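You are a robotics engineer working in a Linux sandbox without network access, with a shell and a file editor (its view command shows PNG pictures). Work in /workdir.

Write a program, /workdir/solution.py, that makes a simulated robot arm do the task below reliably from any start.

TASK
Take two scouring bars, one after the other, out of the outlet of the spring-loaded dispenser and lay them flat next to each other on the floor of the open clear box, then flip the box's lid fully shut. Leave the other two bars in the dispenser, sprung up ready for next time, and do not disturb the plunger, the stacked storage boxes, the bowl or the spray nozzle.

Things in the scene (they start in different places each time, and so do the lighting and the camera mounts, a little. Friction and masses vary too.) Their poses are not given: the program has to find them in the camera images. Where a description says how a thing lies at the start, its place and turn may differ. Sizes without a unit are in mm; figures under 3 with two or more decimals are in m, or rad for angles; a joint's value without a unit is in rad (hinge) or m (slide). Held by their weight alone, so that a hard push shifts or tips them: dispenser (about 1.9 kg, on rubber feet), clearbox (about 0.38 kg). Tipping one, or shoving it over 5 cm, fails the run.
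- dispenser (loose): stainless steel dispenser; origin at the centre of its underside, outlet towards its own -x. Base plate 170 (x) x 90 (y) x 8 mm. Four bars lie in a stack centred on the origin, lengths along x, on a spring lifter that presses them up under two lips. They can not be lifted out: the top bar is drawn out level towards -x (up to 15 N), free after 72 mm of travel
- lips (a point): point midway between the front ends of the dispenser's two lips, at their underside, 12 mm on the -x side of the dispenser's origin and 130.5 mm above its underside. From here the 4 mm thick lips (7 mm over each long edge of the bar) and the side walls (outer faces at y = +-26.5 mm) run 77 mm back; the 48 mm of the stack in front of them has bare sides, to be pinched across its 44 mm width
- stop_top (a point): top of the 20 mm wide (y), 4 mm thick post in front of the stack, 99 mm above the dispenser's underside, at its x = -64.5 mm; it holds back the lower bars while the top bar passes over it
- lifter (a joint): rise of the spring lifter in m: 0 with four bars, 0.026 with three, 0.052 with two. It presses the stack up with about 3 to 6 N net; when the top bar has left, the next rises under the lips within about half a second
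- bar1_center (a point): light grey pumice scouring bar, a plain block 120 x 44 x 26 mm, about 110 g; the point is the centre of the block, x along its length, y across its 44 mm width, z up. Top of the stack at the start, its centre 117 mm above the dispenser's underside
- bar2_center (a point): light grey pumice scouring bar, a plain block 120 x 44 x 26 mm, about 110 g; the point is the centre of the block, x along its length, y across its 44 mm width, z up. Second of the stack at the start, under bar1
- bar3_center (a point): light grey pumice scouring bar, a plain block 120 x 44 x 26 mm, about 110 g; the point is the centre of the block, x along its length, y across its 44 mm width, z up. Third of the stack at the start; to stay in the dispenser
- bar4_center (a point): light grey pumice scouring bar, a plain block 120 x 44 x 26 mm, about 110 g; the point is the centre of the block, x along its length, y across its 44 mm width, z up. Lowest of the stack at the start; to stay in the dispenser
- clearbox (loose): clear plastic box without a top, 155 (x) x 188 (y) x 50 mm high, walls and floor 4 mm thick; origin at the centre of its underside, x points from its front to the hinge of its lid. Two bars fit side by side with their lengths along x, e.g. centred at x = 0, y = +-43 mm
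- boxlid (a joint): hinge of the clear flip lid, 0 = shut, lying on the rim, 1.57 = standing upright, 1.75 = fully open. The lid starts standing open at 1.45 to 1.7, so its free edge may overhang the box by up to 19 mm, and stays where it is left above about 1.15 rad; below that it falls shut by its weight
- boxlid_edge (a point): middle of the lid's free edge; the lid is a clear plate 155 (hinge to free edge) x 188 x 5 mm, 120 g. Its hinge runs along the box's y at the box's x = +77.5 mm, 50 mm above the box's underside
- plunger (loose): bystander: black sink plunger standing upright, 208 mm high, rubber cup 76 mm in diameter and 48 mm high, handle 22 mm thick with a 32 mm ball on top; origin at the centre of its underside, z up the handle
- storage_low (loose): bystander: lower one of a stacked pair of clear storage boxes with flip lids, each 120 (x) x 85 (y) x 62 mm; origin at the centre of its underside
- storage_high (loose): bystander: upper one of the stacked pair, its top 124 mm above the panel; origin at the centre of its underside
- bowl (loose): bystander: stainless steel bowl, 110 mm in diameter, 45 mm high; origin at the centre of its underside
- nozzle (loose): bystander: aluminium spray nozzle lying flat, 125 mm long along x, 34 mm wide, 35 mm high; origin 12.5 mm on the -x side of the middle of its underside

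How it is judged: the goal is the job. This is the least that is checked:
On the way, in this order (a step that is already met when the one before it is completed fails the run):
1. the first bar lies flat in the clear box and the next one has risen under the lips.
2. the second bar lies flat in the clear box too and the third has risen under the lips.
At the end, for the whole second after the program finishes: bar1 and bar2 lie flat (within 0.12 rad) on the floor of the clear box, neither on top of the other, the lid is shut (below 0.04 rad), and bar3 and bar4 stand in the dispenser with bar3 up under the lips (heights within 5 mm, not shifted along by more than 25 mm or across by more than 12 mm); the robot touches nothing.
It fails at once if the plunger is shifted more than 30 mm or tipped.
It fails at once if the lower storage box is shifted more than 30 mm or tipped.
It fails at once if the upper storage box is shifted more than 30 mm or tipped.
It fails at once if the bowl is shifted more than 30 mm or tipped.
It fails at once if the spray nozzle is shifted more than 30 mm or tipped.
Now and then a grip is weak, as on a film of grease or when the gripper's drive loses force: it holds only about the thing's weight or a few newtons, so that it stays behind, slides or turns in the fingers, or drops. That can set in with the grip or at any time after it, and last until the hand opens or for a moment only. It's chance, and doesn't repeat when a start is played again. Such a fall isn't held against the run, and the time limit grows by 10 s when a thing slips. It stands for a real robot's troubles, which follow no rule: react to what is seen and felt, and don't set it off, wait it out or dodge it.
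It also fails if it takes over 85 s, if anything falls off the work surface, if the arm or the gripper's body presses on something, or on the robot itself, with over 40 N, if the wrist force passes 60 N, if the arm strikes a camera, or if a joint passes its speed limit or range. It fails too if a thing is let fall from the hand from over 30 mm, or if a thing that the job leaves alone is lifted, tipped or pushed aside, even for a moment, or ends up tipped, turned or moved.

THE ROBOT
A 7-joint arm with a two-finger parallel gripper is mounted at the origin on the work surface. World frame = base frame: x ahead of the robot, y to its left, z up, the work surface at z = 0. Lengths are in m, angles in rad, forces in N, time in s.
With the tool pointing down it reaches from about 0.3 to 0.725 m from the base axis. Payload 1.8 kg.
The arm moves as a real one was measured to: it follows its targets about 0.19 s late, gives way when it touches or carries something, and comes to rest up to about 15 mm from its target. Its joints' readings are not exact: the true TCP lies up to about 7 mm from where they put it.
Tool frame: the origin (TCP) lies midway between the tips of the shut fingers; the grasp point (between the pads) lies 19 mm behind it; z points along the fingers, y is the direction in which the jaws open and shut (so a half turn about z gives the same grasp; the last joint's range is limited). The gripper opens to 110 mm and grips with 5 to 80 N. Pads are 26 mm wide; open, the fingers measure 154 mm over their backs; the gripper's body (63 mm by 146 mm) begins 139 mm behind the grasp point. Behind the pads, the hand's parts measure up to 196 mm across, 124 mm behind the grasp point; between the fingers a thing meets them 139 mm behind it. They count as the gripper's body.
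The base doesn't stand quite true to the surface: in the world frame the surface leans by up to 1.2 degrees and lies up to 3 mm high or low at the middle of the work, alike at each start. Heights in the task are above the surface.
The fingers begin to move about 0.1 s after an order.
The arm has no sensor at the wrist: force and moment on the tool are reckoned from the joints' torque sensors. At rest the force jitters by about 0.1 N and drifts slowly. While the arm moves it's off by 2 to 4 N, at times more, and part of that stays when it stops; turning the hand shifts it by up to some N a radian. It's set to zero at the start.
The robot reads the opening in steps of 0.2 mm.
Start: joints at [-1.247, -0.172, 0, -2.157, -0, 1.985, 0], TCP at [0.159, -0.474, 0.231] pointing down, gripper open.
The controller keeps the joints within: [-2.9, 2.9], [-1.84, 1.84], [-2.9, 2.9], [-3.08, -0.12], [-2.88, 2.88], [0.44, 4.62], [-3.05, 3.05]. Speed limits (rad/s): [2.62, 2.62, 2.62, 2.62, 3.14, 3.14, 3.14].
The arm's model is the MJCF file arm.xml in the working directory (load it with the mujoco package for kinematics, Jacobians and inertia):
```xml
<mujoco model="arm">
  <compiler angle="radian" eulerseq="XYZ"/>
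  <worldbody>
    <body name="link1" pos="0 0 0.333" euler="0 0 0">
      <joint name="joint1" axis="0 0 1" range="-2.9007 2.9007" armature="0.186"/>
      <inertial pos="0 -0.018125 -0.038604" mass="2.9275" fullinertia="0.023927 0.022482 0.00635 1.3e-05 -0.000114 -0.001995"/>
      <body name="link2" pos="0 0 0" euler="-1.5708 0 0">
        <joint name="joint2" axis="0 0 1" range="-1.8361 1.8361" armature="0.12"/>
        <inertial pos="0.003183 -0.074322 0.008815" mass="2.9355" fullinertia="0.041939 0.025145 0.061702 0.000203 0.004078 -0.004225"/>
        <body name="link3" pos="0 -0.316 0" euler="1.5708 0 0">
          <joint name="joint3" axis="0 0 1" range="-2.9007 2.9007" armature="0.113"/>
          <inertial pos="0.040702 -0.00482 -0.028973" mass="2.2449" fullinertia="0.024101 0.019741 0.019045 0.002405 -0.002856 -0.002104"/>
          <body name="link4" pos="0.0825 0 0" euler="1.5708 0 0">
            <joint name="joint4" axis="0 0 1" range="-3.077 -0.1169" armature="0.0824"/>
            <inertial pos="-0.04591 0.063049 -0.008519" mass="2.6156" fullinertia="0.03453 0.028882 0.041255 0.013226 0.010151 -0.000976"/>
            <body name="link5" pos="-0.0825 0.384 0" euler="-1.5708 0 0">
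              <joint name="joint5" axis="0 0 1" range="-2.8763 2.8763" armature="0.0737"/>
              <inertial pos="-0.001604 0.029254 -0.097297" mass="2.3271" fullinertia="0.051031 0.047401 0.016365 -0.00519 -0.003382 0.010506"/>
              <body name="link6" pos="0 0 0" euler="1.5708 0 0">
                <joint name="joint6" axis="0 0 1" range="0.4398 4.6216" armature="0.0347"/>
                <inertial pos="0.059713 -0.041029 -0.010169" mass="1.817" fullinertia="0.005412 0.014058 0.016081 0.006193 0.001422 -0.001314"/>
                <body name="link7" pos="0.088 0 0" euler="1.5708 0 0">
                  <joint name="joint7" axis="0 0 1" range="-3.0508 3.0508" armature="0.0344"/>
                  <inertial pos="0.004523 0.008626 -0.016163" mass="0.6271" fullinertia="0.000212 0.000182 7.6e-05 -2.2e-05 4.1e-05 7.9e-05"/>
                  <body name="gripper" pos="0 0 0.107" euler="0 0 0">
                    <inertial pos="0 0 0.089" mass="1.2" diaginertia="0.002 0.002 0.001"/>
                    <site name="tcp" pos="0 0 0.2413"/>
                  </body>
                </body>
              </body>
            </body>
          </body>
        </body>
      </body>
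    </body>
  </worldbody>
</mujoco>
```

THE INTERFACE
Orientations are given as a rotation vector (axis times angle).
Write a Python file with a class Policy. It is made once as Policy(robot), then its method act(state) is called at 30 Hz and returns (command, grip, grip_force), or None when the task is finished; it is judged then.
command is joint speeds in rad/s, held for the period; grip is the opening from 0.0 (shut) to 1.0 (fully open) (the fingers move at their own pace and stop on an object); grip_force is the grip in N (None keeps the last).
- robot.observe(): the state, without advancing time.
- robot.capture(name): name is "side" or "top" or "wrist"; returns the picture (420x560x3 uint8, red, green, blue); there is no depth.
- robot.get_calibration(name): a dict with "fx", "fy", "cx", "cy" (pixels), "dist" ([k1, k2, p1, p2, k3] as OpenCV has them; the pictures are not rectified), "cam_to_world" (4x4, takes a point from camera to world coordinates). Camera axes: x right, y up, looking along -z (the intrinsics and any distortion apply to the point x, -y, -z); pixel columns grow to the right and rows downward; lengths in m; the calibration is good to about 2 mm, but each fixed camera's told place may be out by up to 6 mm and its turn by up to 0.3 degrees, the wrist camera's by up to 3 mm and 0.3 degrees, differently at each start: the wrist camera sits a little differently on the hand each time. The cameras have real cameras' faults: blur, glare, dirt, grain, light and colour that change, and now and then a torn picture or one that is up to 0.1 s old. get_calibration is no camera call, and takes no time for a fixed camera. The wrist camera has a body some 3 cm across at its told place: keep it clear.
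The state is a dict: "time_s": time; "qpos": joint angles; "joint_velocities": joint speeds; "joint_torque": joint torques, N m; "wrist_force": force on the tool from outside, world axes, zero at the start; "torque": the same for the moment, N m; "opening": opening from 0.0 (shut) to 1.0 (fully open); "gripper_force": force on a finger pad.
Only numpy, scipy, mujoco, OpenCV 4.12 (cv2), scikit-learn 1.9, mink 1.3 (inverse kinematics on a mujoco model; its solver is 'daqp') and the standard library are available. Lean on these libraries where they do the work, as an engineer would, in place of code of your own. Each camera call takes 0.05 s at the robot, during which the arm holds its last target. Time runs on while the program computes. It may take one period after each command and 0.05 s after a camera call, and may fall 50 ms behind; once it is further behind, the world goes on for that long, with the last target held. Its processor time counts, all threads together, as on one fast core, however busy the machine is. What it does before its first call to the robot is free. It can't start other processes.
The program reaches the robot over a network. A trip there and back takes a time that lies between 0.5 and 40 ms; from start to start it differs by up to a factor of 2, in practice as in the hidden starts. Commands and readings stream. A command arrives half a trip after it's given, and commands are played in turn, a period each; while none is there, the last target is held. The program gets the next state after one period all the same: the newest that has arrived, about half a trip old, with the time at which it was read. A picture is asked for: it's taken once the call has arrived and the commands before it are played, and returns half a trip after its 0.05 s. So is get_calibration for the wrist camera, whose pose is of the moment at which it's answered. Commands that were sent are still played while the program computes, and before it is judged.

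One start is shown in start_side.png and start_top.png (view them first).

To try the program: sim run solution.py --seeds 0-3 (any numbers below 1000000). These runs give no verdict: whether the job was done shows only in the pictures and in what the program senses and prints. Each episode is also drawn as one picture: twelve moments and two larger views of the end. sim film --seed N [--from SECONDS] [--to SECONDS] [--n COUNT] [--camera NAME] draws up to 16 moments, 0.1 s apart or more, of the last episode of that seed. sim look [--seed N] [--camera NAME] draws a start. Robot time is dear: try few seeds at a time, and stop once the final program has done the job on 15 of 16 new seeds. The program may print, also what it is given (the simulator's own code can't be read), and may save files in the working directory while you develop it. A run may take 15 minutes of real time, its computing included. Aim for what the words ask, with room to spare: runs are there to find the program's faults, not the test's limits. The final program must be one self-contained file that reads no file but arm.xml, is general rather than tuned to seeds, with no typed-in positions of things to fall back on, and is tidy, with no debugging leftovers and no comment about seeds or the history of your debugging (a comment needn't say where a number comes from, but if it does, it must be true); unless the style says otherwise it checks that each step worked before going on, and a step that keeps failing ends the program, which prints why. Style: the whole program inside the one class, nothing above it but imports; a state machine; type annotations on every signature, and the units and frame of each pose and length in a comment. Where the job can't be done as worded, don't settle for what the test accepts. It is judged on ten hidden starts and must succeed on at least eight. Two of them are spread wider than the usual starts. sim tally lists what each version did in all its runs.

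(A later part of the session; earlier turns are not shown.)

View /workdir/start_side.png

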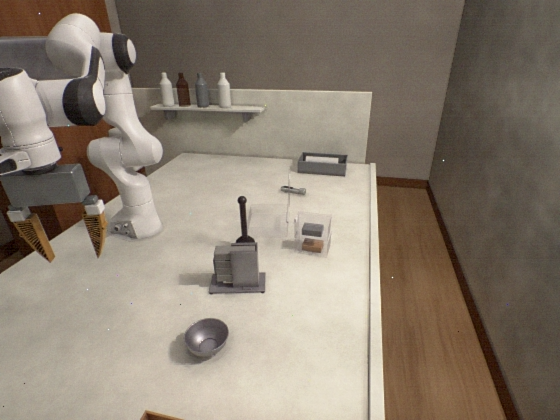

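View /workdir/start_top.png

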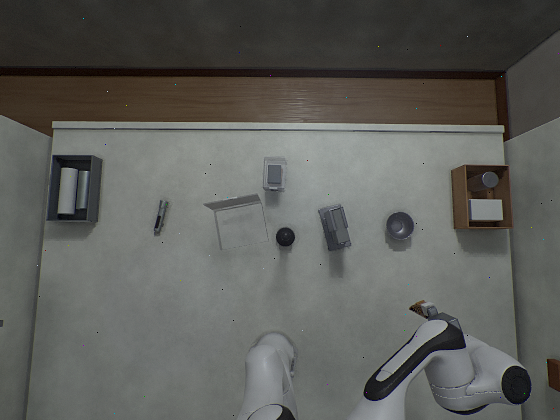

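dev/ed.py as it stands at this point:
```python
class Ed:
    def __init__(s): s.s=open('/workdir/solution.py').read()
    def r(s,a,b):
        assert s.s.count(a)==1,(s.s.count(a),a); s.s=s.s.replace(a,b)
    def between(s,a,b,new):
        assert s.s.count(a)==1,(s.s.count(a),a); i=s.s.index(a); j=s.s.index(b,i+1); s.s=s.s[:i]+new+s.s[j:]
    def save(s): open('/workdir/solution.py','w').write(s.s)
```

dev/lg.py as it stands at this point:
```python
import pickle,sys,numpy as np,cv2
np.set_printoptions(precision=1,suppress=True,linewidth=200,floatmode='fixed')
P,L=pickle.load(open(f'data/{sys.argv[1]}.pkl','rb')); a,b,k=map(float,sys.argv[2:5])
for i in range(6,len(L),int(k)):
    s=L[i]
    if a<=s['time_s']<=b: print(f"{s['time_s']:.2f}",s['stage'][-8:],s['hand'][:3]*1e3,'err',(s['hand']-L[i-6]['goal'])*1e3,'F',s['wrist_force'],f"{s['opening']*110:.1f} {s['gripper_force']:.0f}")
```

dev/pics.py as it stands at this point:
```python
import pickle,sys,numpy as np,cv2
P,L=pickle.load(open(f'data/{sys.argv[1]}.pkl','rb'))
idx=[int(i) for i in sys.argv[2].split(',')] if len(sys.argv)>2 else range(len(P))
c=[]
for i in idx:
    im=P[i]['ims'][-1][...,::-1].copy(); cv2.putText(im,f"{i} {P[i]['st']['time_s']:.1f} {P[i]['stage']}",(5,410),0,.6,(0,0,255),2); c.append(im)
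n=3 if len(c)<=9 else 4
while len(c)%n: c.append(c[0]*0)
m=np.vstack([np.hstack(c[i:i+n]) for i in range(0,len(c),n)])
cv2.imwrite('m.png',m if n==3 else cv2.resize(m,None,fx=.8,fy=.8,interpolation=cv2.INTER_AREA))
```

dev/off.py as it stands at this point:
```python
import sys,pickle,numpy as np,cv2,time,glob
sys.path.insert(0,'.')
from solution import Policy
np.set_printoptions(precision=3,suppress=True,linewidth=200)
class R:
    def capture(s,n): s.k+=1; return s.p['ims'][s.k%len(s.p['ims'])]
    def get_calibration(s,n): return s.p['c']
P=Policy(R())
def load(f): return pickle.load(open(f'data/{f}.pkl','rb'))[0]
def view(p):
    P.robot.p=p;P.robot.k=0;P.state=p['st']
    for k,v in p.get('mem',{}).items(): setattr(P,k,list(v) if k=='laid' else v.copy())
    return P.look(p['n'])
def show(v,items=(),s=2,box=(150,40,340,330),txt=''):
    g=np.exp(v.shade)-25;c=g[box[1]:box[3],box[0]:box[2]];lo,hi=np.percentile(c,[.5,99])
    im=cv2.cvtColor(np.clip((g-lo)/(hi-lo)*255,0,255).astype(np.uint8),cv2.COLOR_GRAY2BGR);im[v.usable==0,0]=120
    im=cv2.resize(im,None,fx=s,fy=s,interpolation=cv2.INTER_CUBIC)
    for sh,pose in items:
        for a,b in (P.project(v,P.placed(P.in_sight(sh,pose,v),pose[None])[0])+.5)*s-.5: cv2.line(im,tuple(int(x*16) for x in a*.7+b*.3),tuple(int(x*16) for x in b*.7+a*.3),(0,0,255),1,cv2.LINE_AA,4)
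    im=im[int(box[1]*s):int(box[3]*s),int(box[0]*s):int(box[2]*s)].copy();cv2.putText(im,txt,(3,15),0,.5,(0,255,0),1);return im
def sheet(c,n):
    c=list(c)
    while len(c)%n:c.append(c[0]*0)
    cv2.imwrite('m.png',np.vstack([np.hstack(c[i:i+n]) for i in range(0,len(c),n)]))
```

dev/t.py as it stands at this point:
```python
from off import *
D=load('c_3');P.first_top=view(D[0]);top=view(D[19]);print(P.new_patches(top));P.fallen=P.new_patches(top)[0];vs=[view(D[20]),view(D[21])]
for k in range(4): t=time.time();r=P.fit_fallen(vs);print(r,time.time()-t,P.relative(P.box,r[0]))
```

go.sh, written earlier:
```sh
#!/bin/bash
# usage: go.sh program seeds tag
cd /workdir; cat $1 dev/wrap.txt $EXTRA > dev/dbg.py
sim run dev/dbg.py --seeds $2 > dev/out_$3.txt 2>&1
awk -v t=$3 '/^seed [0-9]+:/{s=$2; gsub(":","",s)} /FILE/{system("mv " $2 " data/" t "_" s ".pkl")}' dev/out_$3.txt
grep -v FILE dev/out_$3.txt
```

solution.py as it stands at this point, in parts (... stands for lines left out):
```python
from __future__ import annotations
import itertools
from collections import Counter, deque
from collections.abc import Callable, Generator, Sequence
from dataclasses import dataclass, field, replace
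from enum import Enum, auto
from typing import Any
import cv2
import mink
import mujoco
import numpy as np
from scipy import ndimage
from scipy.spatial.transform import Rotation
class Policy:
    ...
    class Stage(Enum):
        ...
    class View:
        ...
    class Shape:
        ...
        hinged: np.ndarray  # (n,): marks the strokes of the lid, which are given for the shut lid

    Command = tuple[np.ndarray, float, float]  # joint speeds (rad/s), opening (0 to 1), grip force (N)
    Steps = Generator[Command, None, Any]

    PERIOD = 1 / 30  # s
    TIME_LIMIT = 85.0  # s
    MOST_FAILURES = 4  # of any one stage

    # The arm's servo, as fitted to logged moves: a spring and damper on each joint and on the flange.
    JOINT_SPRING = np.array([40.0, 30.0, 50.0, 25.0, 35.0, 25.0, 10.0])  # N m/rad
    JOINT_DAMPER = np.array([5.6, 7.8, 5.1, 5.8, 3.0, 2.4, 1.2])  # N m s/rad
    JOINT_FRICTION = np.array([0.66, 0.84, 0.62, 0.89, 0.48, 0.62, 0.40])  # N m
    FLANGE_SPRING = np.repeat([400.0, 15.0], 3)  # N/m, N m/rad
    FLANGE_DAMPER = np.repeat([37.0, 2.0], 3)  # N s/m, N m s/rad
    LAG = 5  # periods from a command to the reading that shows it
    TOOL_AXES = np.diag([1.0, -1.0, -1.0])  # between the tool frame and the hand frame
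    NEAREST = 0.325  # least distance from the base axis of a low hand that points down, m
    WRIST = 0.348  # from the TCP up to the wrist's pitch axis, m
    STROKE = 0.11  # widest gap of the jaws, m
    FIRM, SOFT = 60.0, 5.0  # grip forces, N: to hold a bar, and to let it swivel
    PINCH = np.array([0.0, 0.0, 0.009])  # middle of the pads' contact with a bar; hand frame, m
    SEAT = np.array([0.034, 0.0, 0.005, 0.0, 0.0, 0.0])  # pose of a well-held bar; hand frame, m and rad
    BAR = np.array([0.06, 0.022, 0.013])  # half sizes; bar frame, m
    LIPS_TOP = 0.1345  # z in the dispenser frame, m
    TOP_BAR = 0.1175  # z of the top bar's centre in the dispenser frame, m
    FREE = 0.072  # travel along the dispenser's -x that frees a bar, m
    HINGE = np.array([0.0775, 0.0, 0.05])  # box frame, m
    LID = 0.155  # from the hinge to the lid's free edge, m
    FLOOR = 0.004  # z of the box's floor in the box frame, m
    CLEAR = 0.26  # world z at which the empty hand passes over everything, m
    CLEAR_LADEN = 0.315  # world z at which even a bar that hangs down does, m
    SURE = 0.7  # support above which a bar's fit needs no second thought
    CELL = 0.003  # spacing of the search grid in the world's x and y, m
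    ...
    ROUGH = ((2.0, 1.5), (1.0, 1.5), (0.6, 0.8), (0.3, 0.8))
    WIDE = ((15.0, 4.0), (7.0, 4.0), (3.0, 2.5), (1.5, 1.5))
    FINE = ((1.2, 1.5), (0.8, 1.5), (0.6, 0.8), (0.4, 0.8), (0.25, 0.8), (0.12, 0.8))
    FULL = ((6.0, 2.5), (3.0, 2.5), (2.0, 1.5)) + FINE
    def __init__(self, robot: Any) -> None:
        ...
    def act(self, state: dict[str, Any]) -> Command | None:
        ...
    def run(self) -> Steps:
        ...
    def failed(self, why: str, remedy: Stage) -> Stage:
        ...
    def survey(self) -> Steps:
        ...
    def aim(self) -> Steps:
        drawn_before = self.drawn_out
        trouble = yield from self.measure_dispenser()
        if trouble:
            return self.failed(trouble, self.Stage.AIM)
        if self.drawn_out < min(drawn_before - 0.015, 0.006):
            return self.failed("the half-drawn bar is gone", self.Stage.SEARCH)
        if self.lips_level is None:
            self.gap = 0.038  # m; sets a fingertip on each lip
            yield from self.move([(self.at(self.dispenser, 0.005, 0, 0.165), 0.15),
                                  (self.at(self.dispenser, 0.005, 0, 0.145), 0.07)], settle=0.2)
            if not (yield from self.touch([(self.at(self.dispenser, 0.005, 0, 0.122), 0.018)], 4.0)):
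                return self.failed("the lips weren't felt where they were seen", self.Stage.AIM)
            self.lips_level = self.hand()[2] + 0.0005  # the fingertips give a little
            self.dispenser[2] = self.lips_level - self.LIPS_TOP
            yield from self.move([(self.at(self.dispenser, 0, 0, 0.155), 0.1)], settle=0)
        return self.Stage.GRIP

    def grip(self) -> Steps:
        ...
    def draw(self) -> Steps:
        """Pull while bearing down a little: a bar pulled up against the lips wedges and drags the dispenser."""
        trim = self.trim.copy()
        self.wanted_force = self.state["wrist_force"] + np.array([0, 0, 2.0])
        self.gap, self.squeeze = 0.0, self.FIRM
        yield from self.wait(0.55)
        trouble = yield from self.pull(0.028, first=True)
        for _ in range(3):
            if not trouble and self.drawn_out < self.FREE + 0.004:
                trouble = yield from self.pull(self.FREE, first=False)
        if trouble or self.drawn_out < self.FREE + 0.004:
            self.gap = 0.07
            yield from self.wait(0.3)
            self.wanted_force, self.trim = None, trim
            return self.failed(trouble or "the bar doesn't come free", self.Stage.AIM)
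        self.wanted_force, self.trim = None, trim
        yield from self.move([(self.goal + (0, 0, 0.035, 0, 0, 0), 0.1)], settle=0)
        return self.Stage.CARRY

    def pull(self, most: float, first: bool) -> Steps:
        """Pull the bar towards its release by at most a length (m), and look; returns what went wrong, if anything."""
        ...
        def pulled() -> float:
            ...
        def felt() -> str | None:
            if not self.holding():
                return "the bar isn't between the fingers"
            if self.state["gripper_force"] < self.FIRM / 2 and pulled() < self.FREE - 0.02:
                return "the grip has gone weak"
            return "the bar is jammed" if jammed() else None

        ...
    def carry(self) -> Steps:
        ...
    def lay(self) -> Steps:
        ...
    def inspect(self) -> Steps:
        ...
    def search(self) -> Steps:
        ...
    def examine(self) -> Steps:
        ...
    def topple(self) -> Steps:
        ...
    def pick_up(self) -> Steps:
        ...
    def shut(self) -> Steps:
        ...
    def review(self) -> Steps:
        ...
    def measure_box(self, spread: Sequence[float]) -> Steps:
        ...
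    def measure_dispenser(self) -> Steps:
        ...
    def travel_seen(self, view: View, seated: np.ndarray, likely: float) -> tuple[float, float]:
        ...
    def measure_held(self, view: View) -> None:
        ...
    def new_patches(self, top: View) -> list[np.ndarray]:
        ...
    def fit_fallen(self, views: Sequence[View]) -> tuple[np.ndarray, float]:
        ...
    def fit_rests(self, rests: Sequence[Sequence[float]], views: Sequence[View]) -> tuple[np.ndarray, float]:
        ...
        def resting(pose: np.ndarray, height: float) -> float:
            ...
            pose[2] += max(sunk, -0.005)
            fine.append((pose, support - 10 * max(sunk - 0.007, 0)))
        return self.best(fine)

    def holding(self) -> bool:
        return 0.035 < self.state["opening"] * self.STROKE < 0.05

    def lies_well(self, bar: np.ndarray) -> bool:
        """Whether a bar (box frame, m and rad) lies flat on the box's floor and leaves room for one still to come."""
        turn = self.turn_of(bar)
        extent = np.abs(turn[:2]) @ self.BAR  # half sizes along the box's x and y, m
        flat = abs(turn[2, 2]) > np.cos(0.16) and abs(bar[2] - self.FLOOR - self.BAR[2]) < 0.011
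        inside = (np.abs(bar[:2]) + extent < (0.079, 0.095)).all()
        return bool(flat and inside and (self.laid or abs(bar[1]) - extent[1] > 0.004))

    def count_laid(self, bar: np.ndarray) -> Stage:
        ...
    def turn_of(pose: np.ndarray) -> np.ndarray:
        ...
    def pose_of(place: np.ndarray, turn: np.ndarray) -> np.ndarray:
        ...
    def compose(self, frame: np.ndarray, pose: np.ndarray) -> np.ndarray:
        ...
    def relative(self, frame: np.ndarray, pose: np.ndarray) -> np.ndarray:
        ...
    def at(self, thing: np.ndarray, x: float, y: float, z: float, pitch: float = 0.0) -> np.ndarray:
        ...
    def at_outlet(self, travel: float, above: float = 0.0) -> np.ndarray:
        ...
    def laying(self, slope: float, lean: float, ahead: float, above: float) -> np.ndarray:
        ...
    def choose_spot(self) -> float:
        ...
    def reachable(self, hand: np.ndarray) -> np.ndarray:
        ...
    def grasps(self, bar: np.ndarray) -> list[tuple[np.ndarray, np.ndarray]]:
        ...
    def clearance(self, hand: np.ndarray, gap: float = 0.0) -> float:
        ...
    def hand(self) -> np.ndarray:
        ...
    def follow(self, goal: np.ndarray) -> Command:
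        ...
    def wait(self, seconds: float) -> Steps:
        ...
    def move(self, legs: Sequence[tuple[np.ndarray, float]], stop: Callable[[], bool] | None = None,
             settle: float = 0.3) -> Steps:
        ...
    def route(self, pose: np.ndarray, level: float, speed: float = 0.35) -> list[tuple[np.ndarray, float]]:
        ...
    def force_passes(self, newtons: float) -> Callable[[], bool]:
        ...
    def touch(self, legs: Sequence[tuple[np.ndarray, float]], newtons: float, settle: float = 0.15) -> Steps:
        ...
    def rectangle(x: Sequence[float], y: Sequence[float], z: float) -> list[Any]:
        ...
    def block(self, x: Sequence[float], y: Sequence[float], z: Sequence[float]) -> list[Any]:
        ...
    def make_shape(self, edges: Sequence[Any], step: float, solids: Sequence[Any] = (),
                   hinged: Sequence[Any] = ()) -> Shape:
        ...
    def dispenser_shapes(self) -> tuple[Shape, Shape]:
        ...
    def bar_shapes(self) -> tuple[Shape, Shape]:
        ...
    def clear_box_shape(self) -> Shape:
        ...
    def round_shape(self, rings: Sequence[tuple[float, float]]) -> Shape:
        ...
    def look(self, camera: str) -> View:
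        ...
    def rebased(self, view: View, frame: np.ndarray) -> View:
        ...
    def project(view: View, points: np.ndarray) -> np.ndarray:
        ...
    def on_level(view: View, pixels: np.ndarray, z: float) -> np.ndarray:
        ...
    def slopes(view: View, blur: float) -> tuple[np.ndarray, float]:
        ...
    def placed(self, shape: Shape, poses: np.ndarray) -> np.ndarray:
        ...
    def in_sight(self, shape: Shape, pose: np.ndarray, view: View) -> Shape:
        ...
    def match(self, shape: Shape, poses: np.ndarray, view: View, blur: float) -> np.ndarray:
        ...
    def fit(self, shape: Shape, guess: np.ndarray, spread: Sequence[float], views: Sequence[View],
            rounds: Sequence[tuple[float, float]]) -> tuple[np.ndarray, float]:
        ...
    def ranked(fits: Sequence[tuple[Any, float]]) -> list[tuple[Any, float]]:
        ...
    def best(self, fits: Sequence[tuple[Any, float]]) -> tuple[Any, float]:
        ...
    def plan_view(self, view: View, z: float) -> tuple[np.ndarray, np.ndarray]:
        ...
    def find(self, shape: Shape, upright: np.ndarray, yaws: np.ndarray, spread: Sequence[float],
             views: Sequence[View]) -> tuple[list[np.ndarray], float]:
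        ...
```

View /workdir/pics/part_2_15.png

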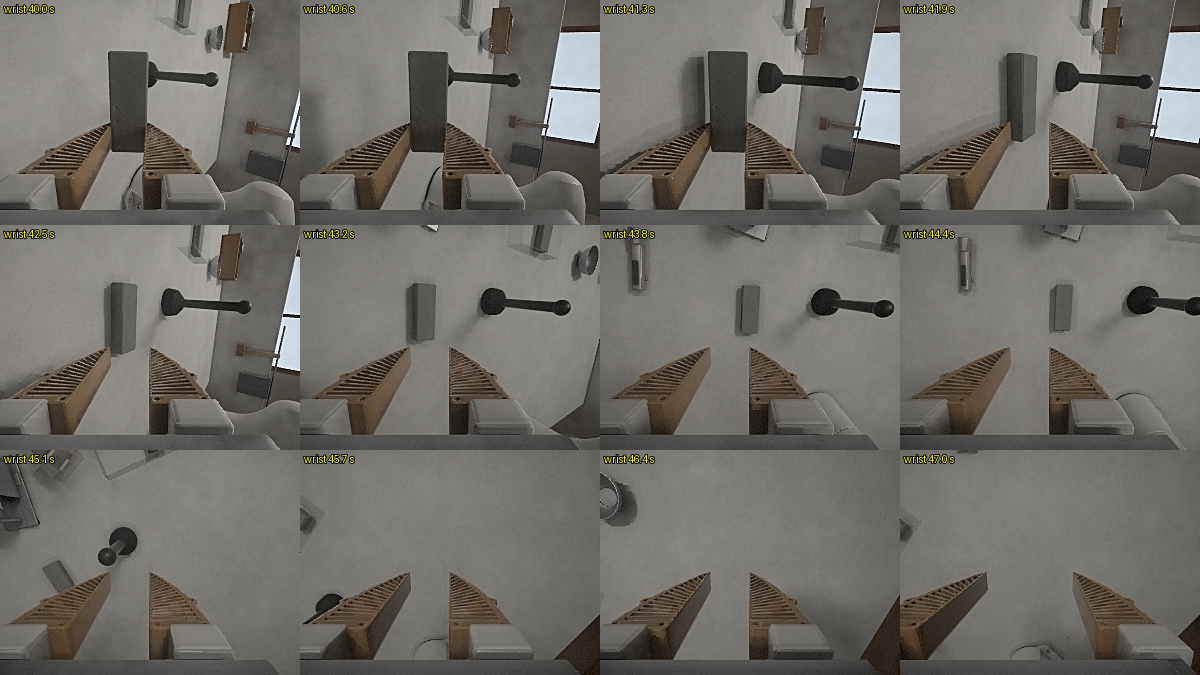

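```bash
cd /workdir; python - <<'E'
import sys;sys.path.insert(0,'dev')
from ed import Ed
e=Ed();e.r("spread = (0.003, 0.0015, 0.0015, 0.005, 0.02, 0)","spread = (0.003, 0.0015, 0.0015, 0.02, 0.02, 0)");e.save()
E
cat > dev/side.txt <<'E'
_Q = Policy
class Policy(_Q):
    did = False
    def carry(s):
        if s.did: return s.Stage.FAILED
        s.did = True; g = np.sign(s.dispenser[1]); p = np.array([0.30, g * 0.25, 0.2, 0, 0, 0])
        yield from s.move([(np.r_[s.goal[:2], .25, s.goal[3:]], .3), (p + (0,0,0.05,0,0,0), .4), (p + (0, 0, -0.03, 0, 0, -g * 1.57), .3), (p + (0, 0, -0.105, 0, 0, -g * 1.57), .2)], settle=0.1)
        s.gap = 0.045; yield from s.wait(.8)
        yield from s.move([(s.goal + (0, g * 0.05, 0.03, 0, 0, 0), .2), (p + (0, g*.05, .08, 0, 0, 0), .4)], settle=0)
        return s.Stage.SEARCH
E
EXTRA=dev/side.txt dev/go.sh solution.py 17-18 n
```

```text
seed 17: ran (62.16 s, 1.91 s of it while the program computed)
  peaks (forces smoothed over 0.04 s; joint_speed as a share of its limit): {'wrist_N': 5.28, 'joint_speed': 0.7}
  printed:
    15.4 s, DRAW: the grip has gone weak; on to AIM.
    20.0 s, DRAW: the grip has gone weak; on to AIM.
    24.5 s, DRAW: the grip has gone weak; on to AIM.
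    fallen (array([0.239, 0.432, 0.019, 1.816, 0.   , 1.571]), 0.7676227474212647)
    51.1 s, TOPPLE: the bar lay on its narrow side and was pushed; on to EXAMINE.
    fallen (array([0.287, 0.447, 0.01 , 1.831, 0.   , 0.   ]), np.float64(0.8196794737361163))
seed 18: ran (51.33 s, 3.63 s of it while the program computed)
  peaks (forces smoothed over 0.04 s; joint_speed as a share of its limit): {'wrist_N': 6.15, 'joint_speed': 0.63}
  printed:
    fallen (array([0.401, 0.007, 0.062, 1.618, 0.   , 0.   ]), 0.3006327450275421)
    31.2 s, EXAMINE: no bar is seen there; on to SEARCH.
    fallen (array([0.402, 0.018, 0.016, 1.497, 0.   , 0.   ]), 0.35810203194618223)
    37.4 s, EXAMINE: no bar is seen there; on to SEARCH.
    fallen (array([ 0.4  , -0.004,  0.06 ,  1.435,  1.086,  0.   ]), 0.2932440936565399)
    43.5 s, EXAMINE: no bar is seen there; on to SEARCH.
    fallen (array([ 0.4  , -0.003,  0.06 ,  1.485,  1.086,  0.   ]), np.float64(0.3310521106054043))
    Giving up, EXAMINE keeps failing: no bar is seen there.
seed 17 drawn, picture: /workdir/pics/film_44_17.png
seed 18 drawn, picture: /workdir/pics/film_44_18.png
2 run
```

```bash
cd /workdir; for r in "14.2 15.5" "18.9 20.1" "23.5 24.6" "28 29.5"; do python dev/lg.py n_17 $r 2 | awk '{printf "%s:%s/%s ", $1,$(NF-1),$NF} END{print ""}'; done; python dev/lg.py l_14 13.8 15.2 2 | awk '{printf "%s:%s/%s ", $1,$(NF-1),$NF} END{print ""}';python dev/lg.py d_2 14.4 15.5 2 | awk '{printf "%s:%s/%s ", $1,$(NF-1),$NF} END{print ""}'; python dev/pics.py n_18 0,6,7,8,9,10
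```

View /workdir/m.png

```text
14.21:70.0/0 14.28:70.0/0 14.34:70.0/0 14.41:70.0/0 14.47:70.0/0 14.54:70.0/0 14.61:70.0/0 14.68:70.0/0 14.74:63.2/0 14.81:41.4/50 14.88:41.3/60 14.94:41.3/60 15.01:40.1/61 15.07:42.2/15 15.14:42.4/14 15.21:42.4/14 15.28:49.2/0 15.34:64.5/0 15.41:68.7/0 15.47:69.6/0 
18.93:70.0/0 18.99:70.0/0 19.06:70.0/0 19.12:70.0/0 19.19:70.0/0 19.26:69.4/0 19.32:53.0/0 19.39:39.8/60 19.46:39.8/60 19.52:39.8/60 19.59:41.8/19 19.66:43.5/4 19.73:43.5/4 19.79:44.0/1 19.86:59.5/0 19.93:67.4/0 19.99:69.4/0 20.06:69.8/0 
23.52:70.0/0 23.58:70.0/0 23.65:70.0/0 23.72:70.0/0 23.78:70.0/0 23.85:63.2/0 23.92:41.3/42 23.98:39.8/60 24.05:39.8/60 24.12:40.1/45 24.18:43.3/5 24.25:43.5/4 24.32:43.5/4 24.38:50.3/0 24.45:64.8/0 24.52:68.7/0 24.58:69.6/0 
28.02:70.0/0 28.09:70.0/0 28.16:70.0/0 28.23:70.0/0 28.29:70.0/0 28.36:69.4/0 28.43:53.0/0 28.49:39.8/60 28.56:39.8/60 28.62:39.8/60 28.69:39.8/60 28.76:39.8/60 28.82:39.8/60 28.89:39.8/60 28.96:39.8/60 29.02:39.8/60 29.09:39.8/60 29.16:39.8/60 29.23:39.8/60 29.29:39.8/60 29.36:39.8/60 29.43:39.8/60 29.49:39.8/60 
13.82:70.0/0 13.89:70.0/0 13.96:70.0/0 14.03:70.0/0 14.09:70.0/0 14.16:70.0/0 14.22:70.0/0 14.29:70.0/0 14.36:70.0/0 14.43:69.4/0 14.49:53.0/0 14.56:41.3/60 14.62:41.3/60 14.69:41.3/60 14.76:41.8/20 14.82:42.2/17 14.89:42.2/17 14.96:42.7/9 15.03:58.6/0 15.09:67.2/0 15.16:69.2/0 
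14.44:70.0/0 14.51:70.0/0 14.57:70.0/0 14.64:63.2/0 14.71:41.4/52 14.78:41.4/60 14.84:41.4/60 14.91:40.1/61 14.97:41.6/24 15.04:41.6/22 15.11:41.8/22 15.18:48.6/0 15.24:64.1/0 15.31:68.5/0 15.38:69.6/0 15.44:70.0/0
```

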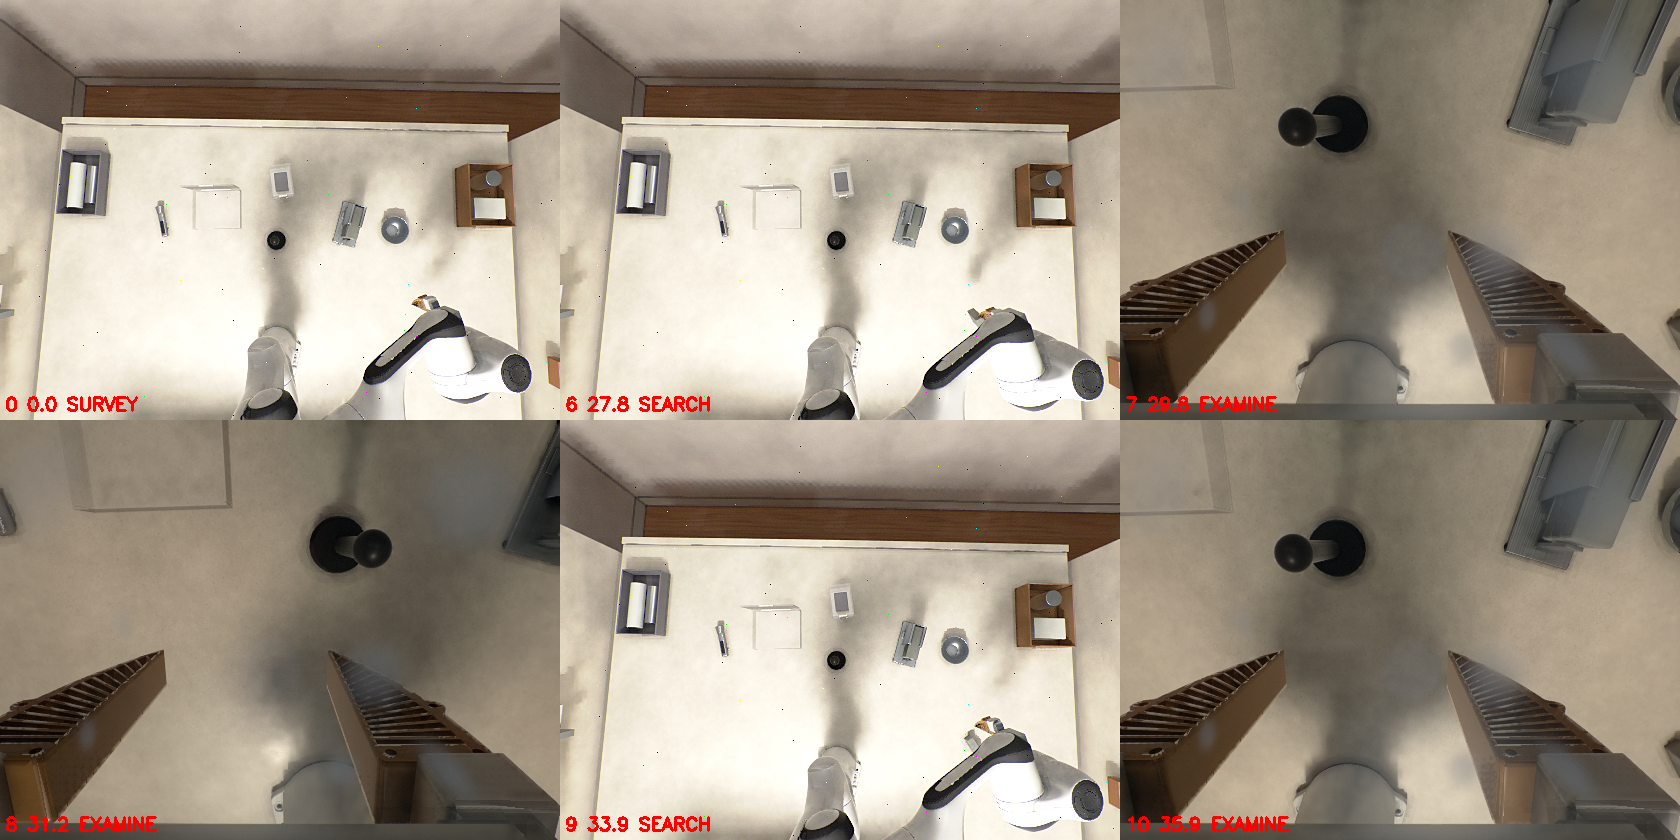

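```bash
cd /workdir; cat > dev/e9.py <<'E'
from ed import Ed
e=Ed()
e.r("MOST_FAILURES = 4","MOST_FAILURES = 6")
e.between('''        self.gap = 0.0
        yield from self.wait(0.6)''',"    def shut",'''        for _ in range(3):
            self.gap = 0.0
            yield from self.wait(0.6)
            there = self.holding()
            if there and self.firm():
                yield from self.move([(above, 0.1)], settle=0)
                return self.Stage.CARRY
            self.gap = 0.066
            yield from self.wait(0.4)
            if not there:
                break
        return self.failed("the fingers got no firm hold of the bar", self.Stage.EXAMINE)

''')
e.r('''self.state["gripper_force"] < self.FIRM / 2 and pulled()''','''not self.firm() and pulled()''')
e.r("    def lies_well",'''    def firm(self) -> bool:
        return self.state["gripper_force"] > self.FIRM / 2

    def lies_well''')
e.save()
E
python dev/e9.py; mkdir -p looks; for s in $(seq 100 169); do f=$(sim look --seed $s --camera top | awk '{print $2}'); mv $f looks/$s.png; done
cat > dev/t.py <<'E'
from off import *
from multiprocessing import Pool
c=pickle.load(open('data/still3.pkl','rb'))[0]['c']
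def one(s):
    v=view(dict(n='top',ims=[cv2.imread(f'looks/{s}.png')[...,::-1]],c=c,st=None));yaws=np.arange(-0.78,0.79,0.065)
    (d,),s1=P.find(P.dispenser_shape,np.zeros(6),yaws,(.005,.005,0,.04,0,0),[v])
    (u,),s2=P.find(P.plunger_shape,np.zeros(6),np.zeros(1),(.005,.005,0,0,0,0),[v])
    (b,),s3=P.find(P.box_shape,np.r_[np.zeros(6),1.57],yaws,(.005,.005,0,.04,0,0,.08),[v])
    P.plunger=u;far=np.r_[5,5,0,0,0,0];P.dispenser=far;P.box=np.r_[far,1.57];P.laid=[]
    dr=min(P.clearance(P.at(d,x,0,.112),.044) for x in np.arange(-.034,-.12,-.012));ou=P.clearance(P.at(d,-.06,0,.15),.07)
    P.box=b;y=-P.choose_spot();P.box=np.r_[far,1.57]
    la=[min(P.clearance(P.at(b,x,yy,z),.056) for x,z in((-.036,.012),(-.07,.1),(-.075,.17))) for yy in (-y,y*.7)]
    return f'{s} d {d[[0,1,3]]} b {b[[0,1,3]]} u {u[:2]} sup {s1:.2f} {s2:.2f} {s3:.2f} clr {np.array([dr,ou,*la])}'
with Pool(4) as p: print('\n'.join(p.map(one,range(100,170))))
E
OMP_NUM_THREADS=1 python dev/t.py
```

```text
100 d [ 0.511  0.184 -0.237] b [ 0.411 -0.229  0.278] u [0.419 0.024] sup 0.32 0.78 0.66 clr [0.095 0.094 0.208 0.139]
101 d [ 0.522 -0.08   0.05 ] b [ 0.618  0.132 -0.053] u [0.413 0.035] sup 0.46 0.86 0.62 clr [0.044 0.045 0.111 0.094]
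102 d [ 0.569  0.236 -0.086] b [ 0.455 -0.121  0.077] u [0.361 0.057] sup 0.40 0.71 0.50 clr [0.123 0.153 0.133 0.061]
103 d [ 0.62  -0.3    0.253] b [0.404 0.165 0.133] u [ 0.413 -0.031] sup 0.35 0.76 0.66 clr [0.225 0.228 0.141 0.068]
104 d [ 0.471  0.349 -0.172] b [ 0.431 -0.206 -0.034] u [0.401 0.047] sup 0.37 0.68 0.60 clr [0.224 0.225 0.201 0.128]
105 d [0.467 0.313 0.046] b [ 0.579 -0.208  0.03 ] u [0.368 0.019] sup 0.42 0.77 0.68 clr [0.205 0.206 0.209 0.149]
106 d [ 0.641 -0.315  0.031] b [ 0.464  0.214 -0.126] u [ 0.37  -0.004] sup 0.34 0.74 0.61 clr [0.253 0.287 0.175 0.102]
107 d [0.418 0.333 0.166] b [ 0.505 -0.1    0.326] u [0.382 0.03 ] sup 0.31 0.87 0.34 clr [0.207 0.207 0.107 0.036]
108 d [ 0.523  0.189 -0.114] b [ 0.415 -0.335  0.225] u [0.357 0.012] sup 0.36 0.69 0.67 clr [0.113 0.126 0.302 0.23 ]
109 d [ 0.562 -0.293 -0.094] b [0.608 0.155 0.003] u [0.39  0.053] sup 0.41 0.75 0.58 clr [0.25  0.268 0.122 0.11 ]
110 d [ 0.501 -0.089 -0.014] b [0.538 0.135 0.15 ] u [0.358 0.02 ] sup 0.48 0.77 0.63 clr [0.032 0.062 0.097 0.087]
111 d [0.381 0.264 0.183] b [ 0.405 -0.259  0.306] u [0.336 0.012] sup 0.35 0.73 0.71 clr [0.155 0.157 0.229 0.157]
112 d [ 0.521  0.225 -0.28 ] b [ 0.474 -0.278 -0.127] u [ 0.394 -0.019] sup 0.33 0.73 0.54 clr [0.182 0.181 0.201 0.13 ]
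113 d [0.42  0.266 0.114] b [ 0.497 -0.179 -0.153] u [ 0.375 -0.009] sup 0.43 0.77 0.52 clr [0.183 0.183 0.115 0.057]
114 d [ 0.572 -0.286  0.118] b [0.581 0.098 0.013] u [ 0.431 -0.037] sup 0.32 0.83 0.55 clr [0.179 0.179 0.102 0.054]
115 d [ 0.384 -0.335  0.236] b [ 0.551  0.313 -0.01 ] u [0.353 0.013] sup 0.39 0.65 0.51 clr [0.267 0.273 0.269 0.202]
116 d [0.383 0.326 0.315] b [ 0.384 -0.188  0.077] u [0.397 0.024] sup 0.43 0.76 0.64 clr [0.204 0.203 0.163 0.091]
117 d [ 0.39   0.318 -0.06 ] b [ 0.46  -0.31  -0.035] u [ 0.307 -0.022] sup 0.34 0.69 0.53 clr [0.258 0.255 0.242 0.173]
118 d [ 0.625 -0.361 -0.118] b [0.433 0.216 0.3  ] u [ 0.421 -0.024] sup 0.32 0.80 0.53 clr [0.241 0.271 0.173 0.103]
119 d [ 0.398  0.3   -0.128] b [ 0.476 -0.293 -0.252] u [ 0.44  -0.018] sup 0.31 0.80 0.53 clr [0.238 0.251 0.208 0.138]
120 d [0.518 0.289 0.105] b [ 0.454 -0.225 -0.034] u [0.414 0.001] sup 0.19 0.69 0.40 clr [0.191 0.197 0.173 0.1  ]
121 d [0.45  0.303 0.085] b [ 0.492 -0.299 -0.033] u [0.337 0.004] sup 0.38 0.74 0.57 clr [0.205 0.21  0.257 0.188]
122 d [ 0.592  0.288 -0.132] b [ 0.495 -0.21  -0.197] u [0.399 0.031] sup 0.48 0.81 0.69 clr [0.196 0.206 0.177 0.109]
123 d [ 0.536 -0.158 -0.171] b [ 0.459  0.104 -0.113] u [ 0.284 -0.079] sup 0.32 0.64 0.45 clr [0.11  0.169 0.161 0.098]
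124 d [ 0.524 -0.176  0.201] b [0.582 0.218 0.083] u [ 0.393 -0.03 ] sup 0.39 0.83 0.67 clr [0.088 0.088 0.211 0.151]
125 d [ 0.411  0.337 -0.146] b [ 0.532 -0.123  0.269] u [0.442 0.03 ] sup 0.51 0.66 0.46 clr [0.227 0.239 0.116 0.043]
126 d [0.446 0.249 0.286] b [ 0.41  -0.212  0.297] u [0.376 0.06 ] sup 0.45 0.82 0.65 clr [0.079 0.092 0.227 0.157]
127 d [0.42  0.248 0.258] b [ 0.393 -0.134  0.203] u [0.454 0.07 ] sup 0.41 0.66 0.60 clr [0.098 0.1   0.166 0.109]
128 d [ 0.522 -0.244 -0.02 ] b [0.547 0.254 0.225] u [0.433 0.011] sup 0.34 0.75 0.55 clr [0.171 0.171 0.178 0.114]
129 d [ 0.555 -0.184  0.274] b [ 0.406  0.225 -0.022] u [ 0.309 -0.01 ] sup 0.39 0.64 0.62 clr [0.155 0.181 0.186 0.114]
130 d [ 0.455 -0.157 -0.039] b [0.39  0.261 0.015] u [0.358 0.007] sup 0.43 0.65 0.55 clr [0.082 0.084 0.201 0.128]
131 d [ 0.497  0.18  -0.184] b [ 0.393 -0.181  0.06 ] u [0.461 0.03 ] sup 0.44 0.77 0.55 clr [0.078 0.082 0.172 0.108]
132 d [ 0.435 -0.119  0.242] b [0.453 0.169 0.302] u [0.336 0.002] sup 0.46 0.74 0.60 clr [0.06  0.06  0.103 0.059]
133 d [0.431 0.17  0.084] b [ 0.546 -0.174  0.261] u [0.345 0.027] sup 0.38 0.79 0.67 clr [0.057 0.059 0.2   0.131]
134 d [ 0.595 -0.069  0.194] b [0.38  0.199 0.136] u [ 0.415 -0.006] sup 0.28 0.66 0.51 clr [0.026 0.079 0.155 0.083]
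135 d [0.53  0.335 0.332] b [ 0.453 -0.178  0.044] u [0.412 0.023] sup 0.35 0.82 0.45 clr [0.187 0.215 0.15  0.077]
136 d [ 0.569  0.329 -0.094] b [ 0.525 -0.12  -0.142] u [0.431 0.052] sup 0.31 0.75 0.52 clr [0.204 0.203 0.114 0.046]
137 d [0.479 0.284 0.117] b [ 0.567 -0.185 -0.034] u [ 0.375 -0.006] sup 0.39 0.84 0.69 clr [0.192 0.199 0.155 0.106]
138 d [0.422 0.247 0.35 ] b [ 0.394 -0.166 -0.146] u [0.443 0.043] sup 0.36 0.69 0.57 clr [0.114 0.113 0.163 0.091]
139 d [ 0.476  0.163 -0.275] b [ 0.481 -0.122 -0.173] u [0.359 0.034] sup 0.41 0.84 0.53 clr [0.075 0.074 0.101 0.049]
140 d [ 0.578  0.209 -0.158] b [ 0.511 -0.092 -0.137] u [0.343 0.048] sup 0.49 0.64 0.50 clr [0.127 0.164 0.107 0.081]
141 d [ 0.494 -0.339 -0.188] b [ 0.567  0.133 -0.104] u [ 0.371 -0.01 ] sup 0.38 0.77 0.64 clr [0.22  0.235 0.138 0.089]
142 d [ 0.426 -0.285  0.344] b [ 0.482  0.22  -0.097] u [0.43  0.033] sup 0.42 0.77 0.63 clr [0.24  0.257 0.139 0.066]
143 d [0.427 0.212 0.178] b [ 0.583 -0.093 -0.175] u [ 0.391 -0.024] sup 0.32 0.75 0.60 clr [0.142 0.142 0.093 0.093]
144 d [ 0.466 -0.201 -0.188] b [0.362 0.257 0.238] u [0.344 0.017] sup 0.34 0.73 0.46 clr [0.115 0.133 0.178 0.106]
145 d [ 0.41   0.188 -0.194] b [ 0.531 -0.262  0.195] u [0.391 0.051] sup 0.38 0.78 0.61 clr [0.066 0.073 0.279 0.207]
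146 d [0.621 0.    0.231] b [ 0.575 -0.237  0.147] u [0.312 0.04 ] sup 0.32 0.75 0.66 clr [0.142 0.206 0.286 0.221]
147 d [ 0.436 -0.155  0.066] b [0.526 0.289 0.149] u [0.343 0.002] sup 0.38 0.78 0.68 clr [0.084 0.083 0.24  0.179]
148 d [ 0.428 -0.271  0.132] b [ 0.463  0.324 -0.1  ] u [ 0.376 -0.042] sup 0.36 0.72 0.63 clr [0.151 0.154 0.318 0.247]
149 d [0.566 0.165 0.16 ] b [ 0.431 -0.201  0.299] u [ 0.416 -0.015] sup 0.33 0.72 0.59 clr [0.083 0.115 0.14  0.07 ]
150 d [ 0.497  0.345 -0.08 ] b [ 0.483 -0.251 -0.211] u [0.354 0.052] sup 0.35 0.71 0.47 clr [0.218 0.218 0.24  0.173]
151 d [ 0.363 -0.251  0.093] b [0.394 0.221 0.231] u [ 0.366 -0.008] sup 0.37 0.66 0.60 clr [0.163 0.169 0.165 0.095]
152 d [ 0.616 -0.078  0.055] b [ 0.46   0.121 -0.036] u [ 0.348 -0.044] sup 0.61 0.52 0.45 clr [0.115 0.174 0.121 0.051]
153 d [0.56  0.216 0.229] b [ 0.492 -0.195  0.062] u [ 0.353 -0.009] sup 0.39 0.82 0.56 clr [0.133 0.185 0.148 0.08 ]
154 d [0.664 0.081 0.234] b [ 0.594 -0.112  0.223] u [0.32  0.069] sup 0.31 0.72 0.64 clr [0.177 0.244 0.222 0.166]
155 d [0.383 0.299 0.049] b [ 0.563 -0.172  0.215] u [0.354 0.048] sup 0.36 0.75 0.55 clr [0.167 0.166 0.216 0.149]
156 d [ 0.585 -0.204 -0.22 ] b [0.382 0.278 0.177] u [ 0.349 -0.021] sup 0.32 0.65 0.54 clr [0.123 0.183 0.238 0.166]
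157 d [ 0.586 -0.255 -0.166] b [0.469 0.295 0.147] u [0.362 0.069] sup 0.35 0.72 0.63 clr [0.229 0.27  0.167 0.099]
158 d [ 0.601 -0.152  0.096] b [0.57  0.195 0.32 ] u [ 0.429 -0.005] sup 0.38 0.82 0.70 clr [0.084 0.107 0.136 0.093]
159 d [ 0.549 -0.283 -0.123] b [0.388 0.165 0.271] u [ 0.38  -0.034] sup 0.38 0.83 0.56 clr [0.154 0.181 0.137 0.065]
160 d [ 0.525 -0.254  0.065] b [ 0.53   0.339 -0.296] u [ 0.386 -0.007] sup 0.33 0.72 0.45 clr [0.172 0.174 0.314 0.244]
161 d [ 0.406 -0.297 -0.104] b [ 0.462  0.25  -0.114] u [0.39  0.036] sup 0.41 0.77 0.61 clr [0.244 0.242 0.167 0.094]
162 d [ 0.523 -0.264  0.167] b [ 0.534  0.163 -0.17 ] u [0.374 0.008] sup 0.34 0.75 0.52 clr [0.207 0.206 0.134 0.069]
163 d [0.563 0.184 0.214] b [ 0.514 -0.131 -0.207] u [ 0.39  -0.013] sup 0.50 0.87 0.56 clr [0.101 0.142 0.065 0.037]
164 d [ 0.454  0.234 -0.187] b [ 0.553 -0.087 -0.275] u [ 0.422 -0.007] sup 0.41 0.78 0.57 clr [0.164 0.169 0.043 0.045]
165 d [0.425 0.335 0.267] b [ 0.552 -0.168  0.285] u [0.322 0.002] sup 0.45 0.68 0.54 clr [0.214 0.233 0.192 0.128]
166 d [ 0.46  -0.153 -0.147] b [ 0.495  0.333 -0.205] u [0.4   0.077] sup 0.51 0.71 0.62 clr [0.135 0.138 0.216 0.142]
167 d [ 0.542  0.196 -0.13 ] b [ 0.453 -0.177  0.197] u [ 0.376 -0.008] sup 0.41 0.65 0.47 clr [0.14  0.148 0.126 0.053]
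168 d [0.509 0.161 0.154] b [ 0.408 -0.325  0.021] u [0.377 0.051] sup 0.35 0.78 0.55 clr [0.016 0.056 0.325 0.252]
169 d [0.542 0.356 0.186] b [ 0.499 -0.106  0.144] u [0.373 0.033] sup 0.36 0.84 0.43 clr [0.215 0.243 0.107 0.038]
```

```bash
cd /workdir; python - <<'E'
import sys;sys.path.insert(0,'dev')
from ed import Ed
e=Ed()
e.r('''            return self.failed(trouble, self.Stage.AIM)
        if self.drawn_out < min''','''            return self.failed(trouble, self.Stage.SURVEY if self.lips_level is None else self.Stage.AIM)
        if self.drawn_out < min''')
e.r('''        overlook = np.array([0.45 - 0.04 * self.failures[self.stage], 0, 0.42, 0, 0, 0])  # world frame, m and rad
        yield from self.move([(overlook, 0.35)], settle=0.45)
''','''            level = self.goal[2]  # world z, m
        else:
            level = self.CLEAR
        again = self.failures.total()  # each new survey looks from somewhere else
        overlook = np.array([0.45 - 0.02 * again, 0.05 * again * (-1) ** again, 0.42, 0, 0, 0])  # world frame, m and rad
        yield from self.move(self.route(overlook, level), settle=0.45)
''')
e.r('''            level = self.goal[2]  # world z, m
        else:
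            level = self.CLEAR
''','')
e.r("self.route(overlook, level)","self.route(overlook, self.CLEAR)")
e.r("        again = self.failures.total()  # each new survey looks from somewhere else\n","        self.gap = self.STROKE\n        again = min(self.failures.total(), 4)  # each new survey looks from somewhere else\n")
e.save()
E
cat > dev/late.txt <<'E'
_Q = Policy
class Policy(_Q):
    tt = None
    def inject(s, out):
        if s.tt is None and s.stage.name == 'DRAW' and s.state['opening'] < .42 and -s.relative(s.dispenser, s.hand())[0] - .034 > 0.052 + (abs(s.robot.pics[0]['c']['cam_to_world'][0][3]) * 1e5 % 1) * .028:
            s.tt = s.state['time_s']; print('WEAK', s.tt, -s.relative(s.dispenser, s.hand())[0] - .034)
        if s.tt and s.state['time_s'] < s.tt + 2.2 and s.gap == 0: return out[0], 0.04365 / .11, 5.0
        return out
E
EXTRA=dev/late.txt dev/go.sh solution.py 146,152,154,168 o; grep "~ find" dev/out_o.txt
```

```text
seed 146: ran (52.7 s, 6.13 s of it while the program computed)
  peaks (forces smoothed over 0.04 s; joint_speed as a share of its limit): {'wrist_N': 29.96, 'joint_speed': 1.0}
  printed:
    WEAK 17.375 0.07290692002419155
    28.9 s, INSPECT: the bar doesn't seem to lie flat at its spot; on to EXAMINE.
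    fallen (array([ 0.624, -0.35 ,  0.015,  0.223,  0.   ,  0.   ]), 0.4435360217094421)
    31.7 s, EXAMINE: no bar is seen there; on to SEARCH.
    fallen (array([ 0.677, -0.259,  0.024,  1.79 ,  0.   ,  1.571]), 0.413430997133255)
    37.9 s, EXAMINE: no bar is seen there; on to SEARCH.
    fallen (array([ 0.533, -0.34 ,  0.062, -3.064,  1.571,  0.   ]), np.float64(0.4192343361429974))
    44.0 s, EXAMINE: no bar is seen there; on to SEARCH.
    fallen (array([ 0.682, -0.285,  0.024,  1.785,  0.   ,  1.571]), 0.4760009431838989)
    Giving up: the fallen bar lies on its side where the hand has no room to push it over.
seed 152: ran (62.41 s, 1.74 s of it while the program computed)
  peaks (forces smoothed over 0.04 s; joint_speed as a share of its limit): {'wrist_N': 8.32, 'joint_speed': 0.35}
  printed:
    16.2 s, DRAW: the grip has gone weak; on to AIM.
    WEAK 21.15 0.057699979999237164
    Done: two bars lie in the box and its lid is shut.
seed 154: ran (73.59 s, 2.67 s of it while the program computed)
  peaks (forces smoothed over 0.04 s; joint_speed as a share of its limit): {'wrist_N': 7.22, 'joint_speed': 0.6}
  printed:
    WEAK 16.7083 0.06446087007915138
    21.6 s, CARRY: the bar fell; on to SEARCH.
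    fallen (array([ 0.423,  0.307,  0.02 , -3.085,  0.   ,  0.   ]), 0.7150034093856812)
    Done: two bars lie in the box and its lid is shut.
seed 168: stopped at 85.00 s: out of time (85.0 s, 3.61 s of it while the program computed)
  peaks (forces smoothed over 0.04 s; joint_speed as a share of its limit): {'wrist_N': 11.93, 'joint_speed': 0.6}
  printed:
    WEAK 17.5667 0.0709030581618457
    22.5 s, CARRY: the bar fell; on to SEARCH.
    fallen (array([ 0.388,  0.102,  0.022, -2.728, -0.08 ,  0.   ]), 0.639304518699646)
    37.6 s, CARRY: the bar fell; on to SEARCH.
    fallen (array([ 0.389,  0.114,  0.018, -2.772,  0.   ,  0.   ]), 0.5959173822402954)
seed 146 drawn, picture: /workdir/pics/film_48_146.png
seed 152 drawn, picture: /workdir/pics/film_48_152.png
seed 154 drawn, picture: /workdir/pics/film_48_154.png
seed 168 drawn, picture: /workdir/pics/film_48_168.png
4 run
    ~ find [ 0.477  0.107  0.    -0.167] [ 0.48   0.092  0.    -0.12 ] 0.52
    ~ find [0.346 0.013 0.    0.   ] [0.344 0.002 0.    0.   ] 0.77
    ~ find [ 0.592 -0.277  0.     0.127] [ 0.587 -0.289  0.     0.104] 0.65
    ~ find [ 0.603 -0.086  0.     0.006] [ 0.62  -0.102  0.     0.012] 0.65
    ~ find [ 0.34  -0.041  0.     0.   ] [ 0.353 -0.049  0.     0.   ] 0.64
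    ~ find [ 0.473  0.109  0.    -0.072] [ 0.478  0.102  0.    -0.102] 0.57
    ~ find [ 0.461  0.194  0.    -0.156] [ 0.477  0.187  0.    -0.199] 0.5
    ~ find [0.345 0.042 0.    0.   ] [0.357 0.036 0.    0.   ] 0.71
    ~ find [ 0.626 -0.145  0.     0.216] [ 0.623 -0.154  0.     0.195] 0.6
    ~ find [0.545 0.126 0.    0.191] [0.556 0.121 0.    0.155] 0.47
    ~ find [0.414 0.027 0.    0.   ] [0.422 0.019 0.    0.   ] 0.74
    ~ find [ 0.447 -0.355  0.     0.003] [ 0.434 -0.36   0.    -0.031] 0.62
```

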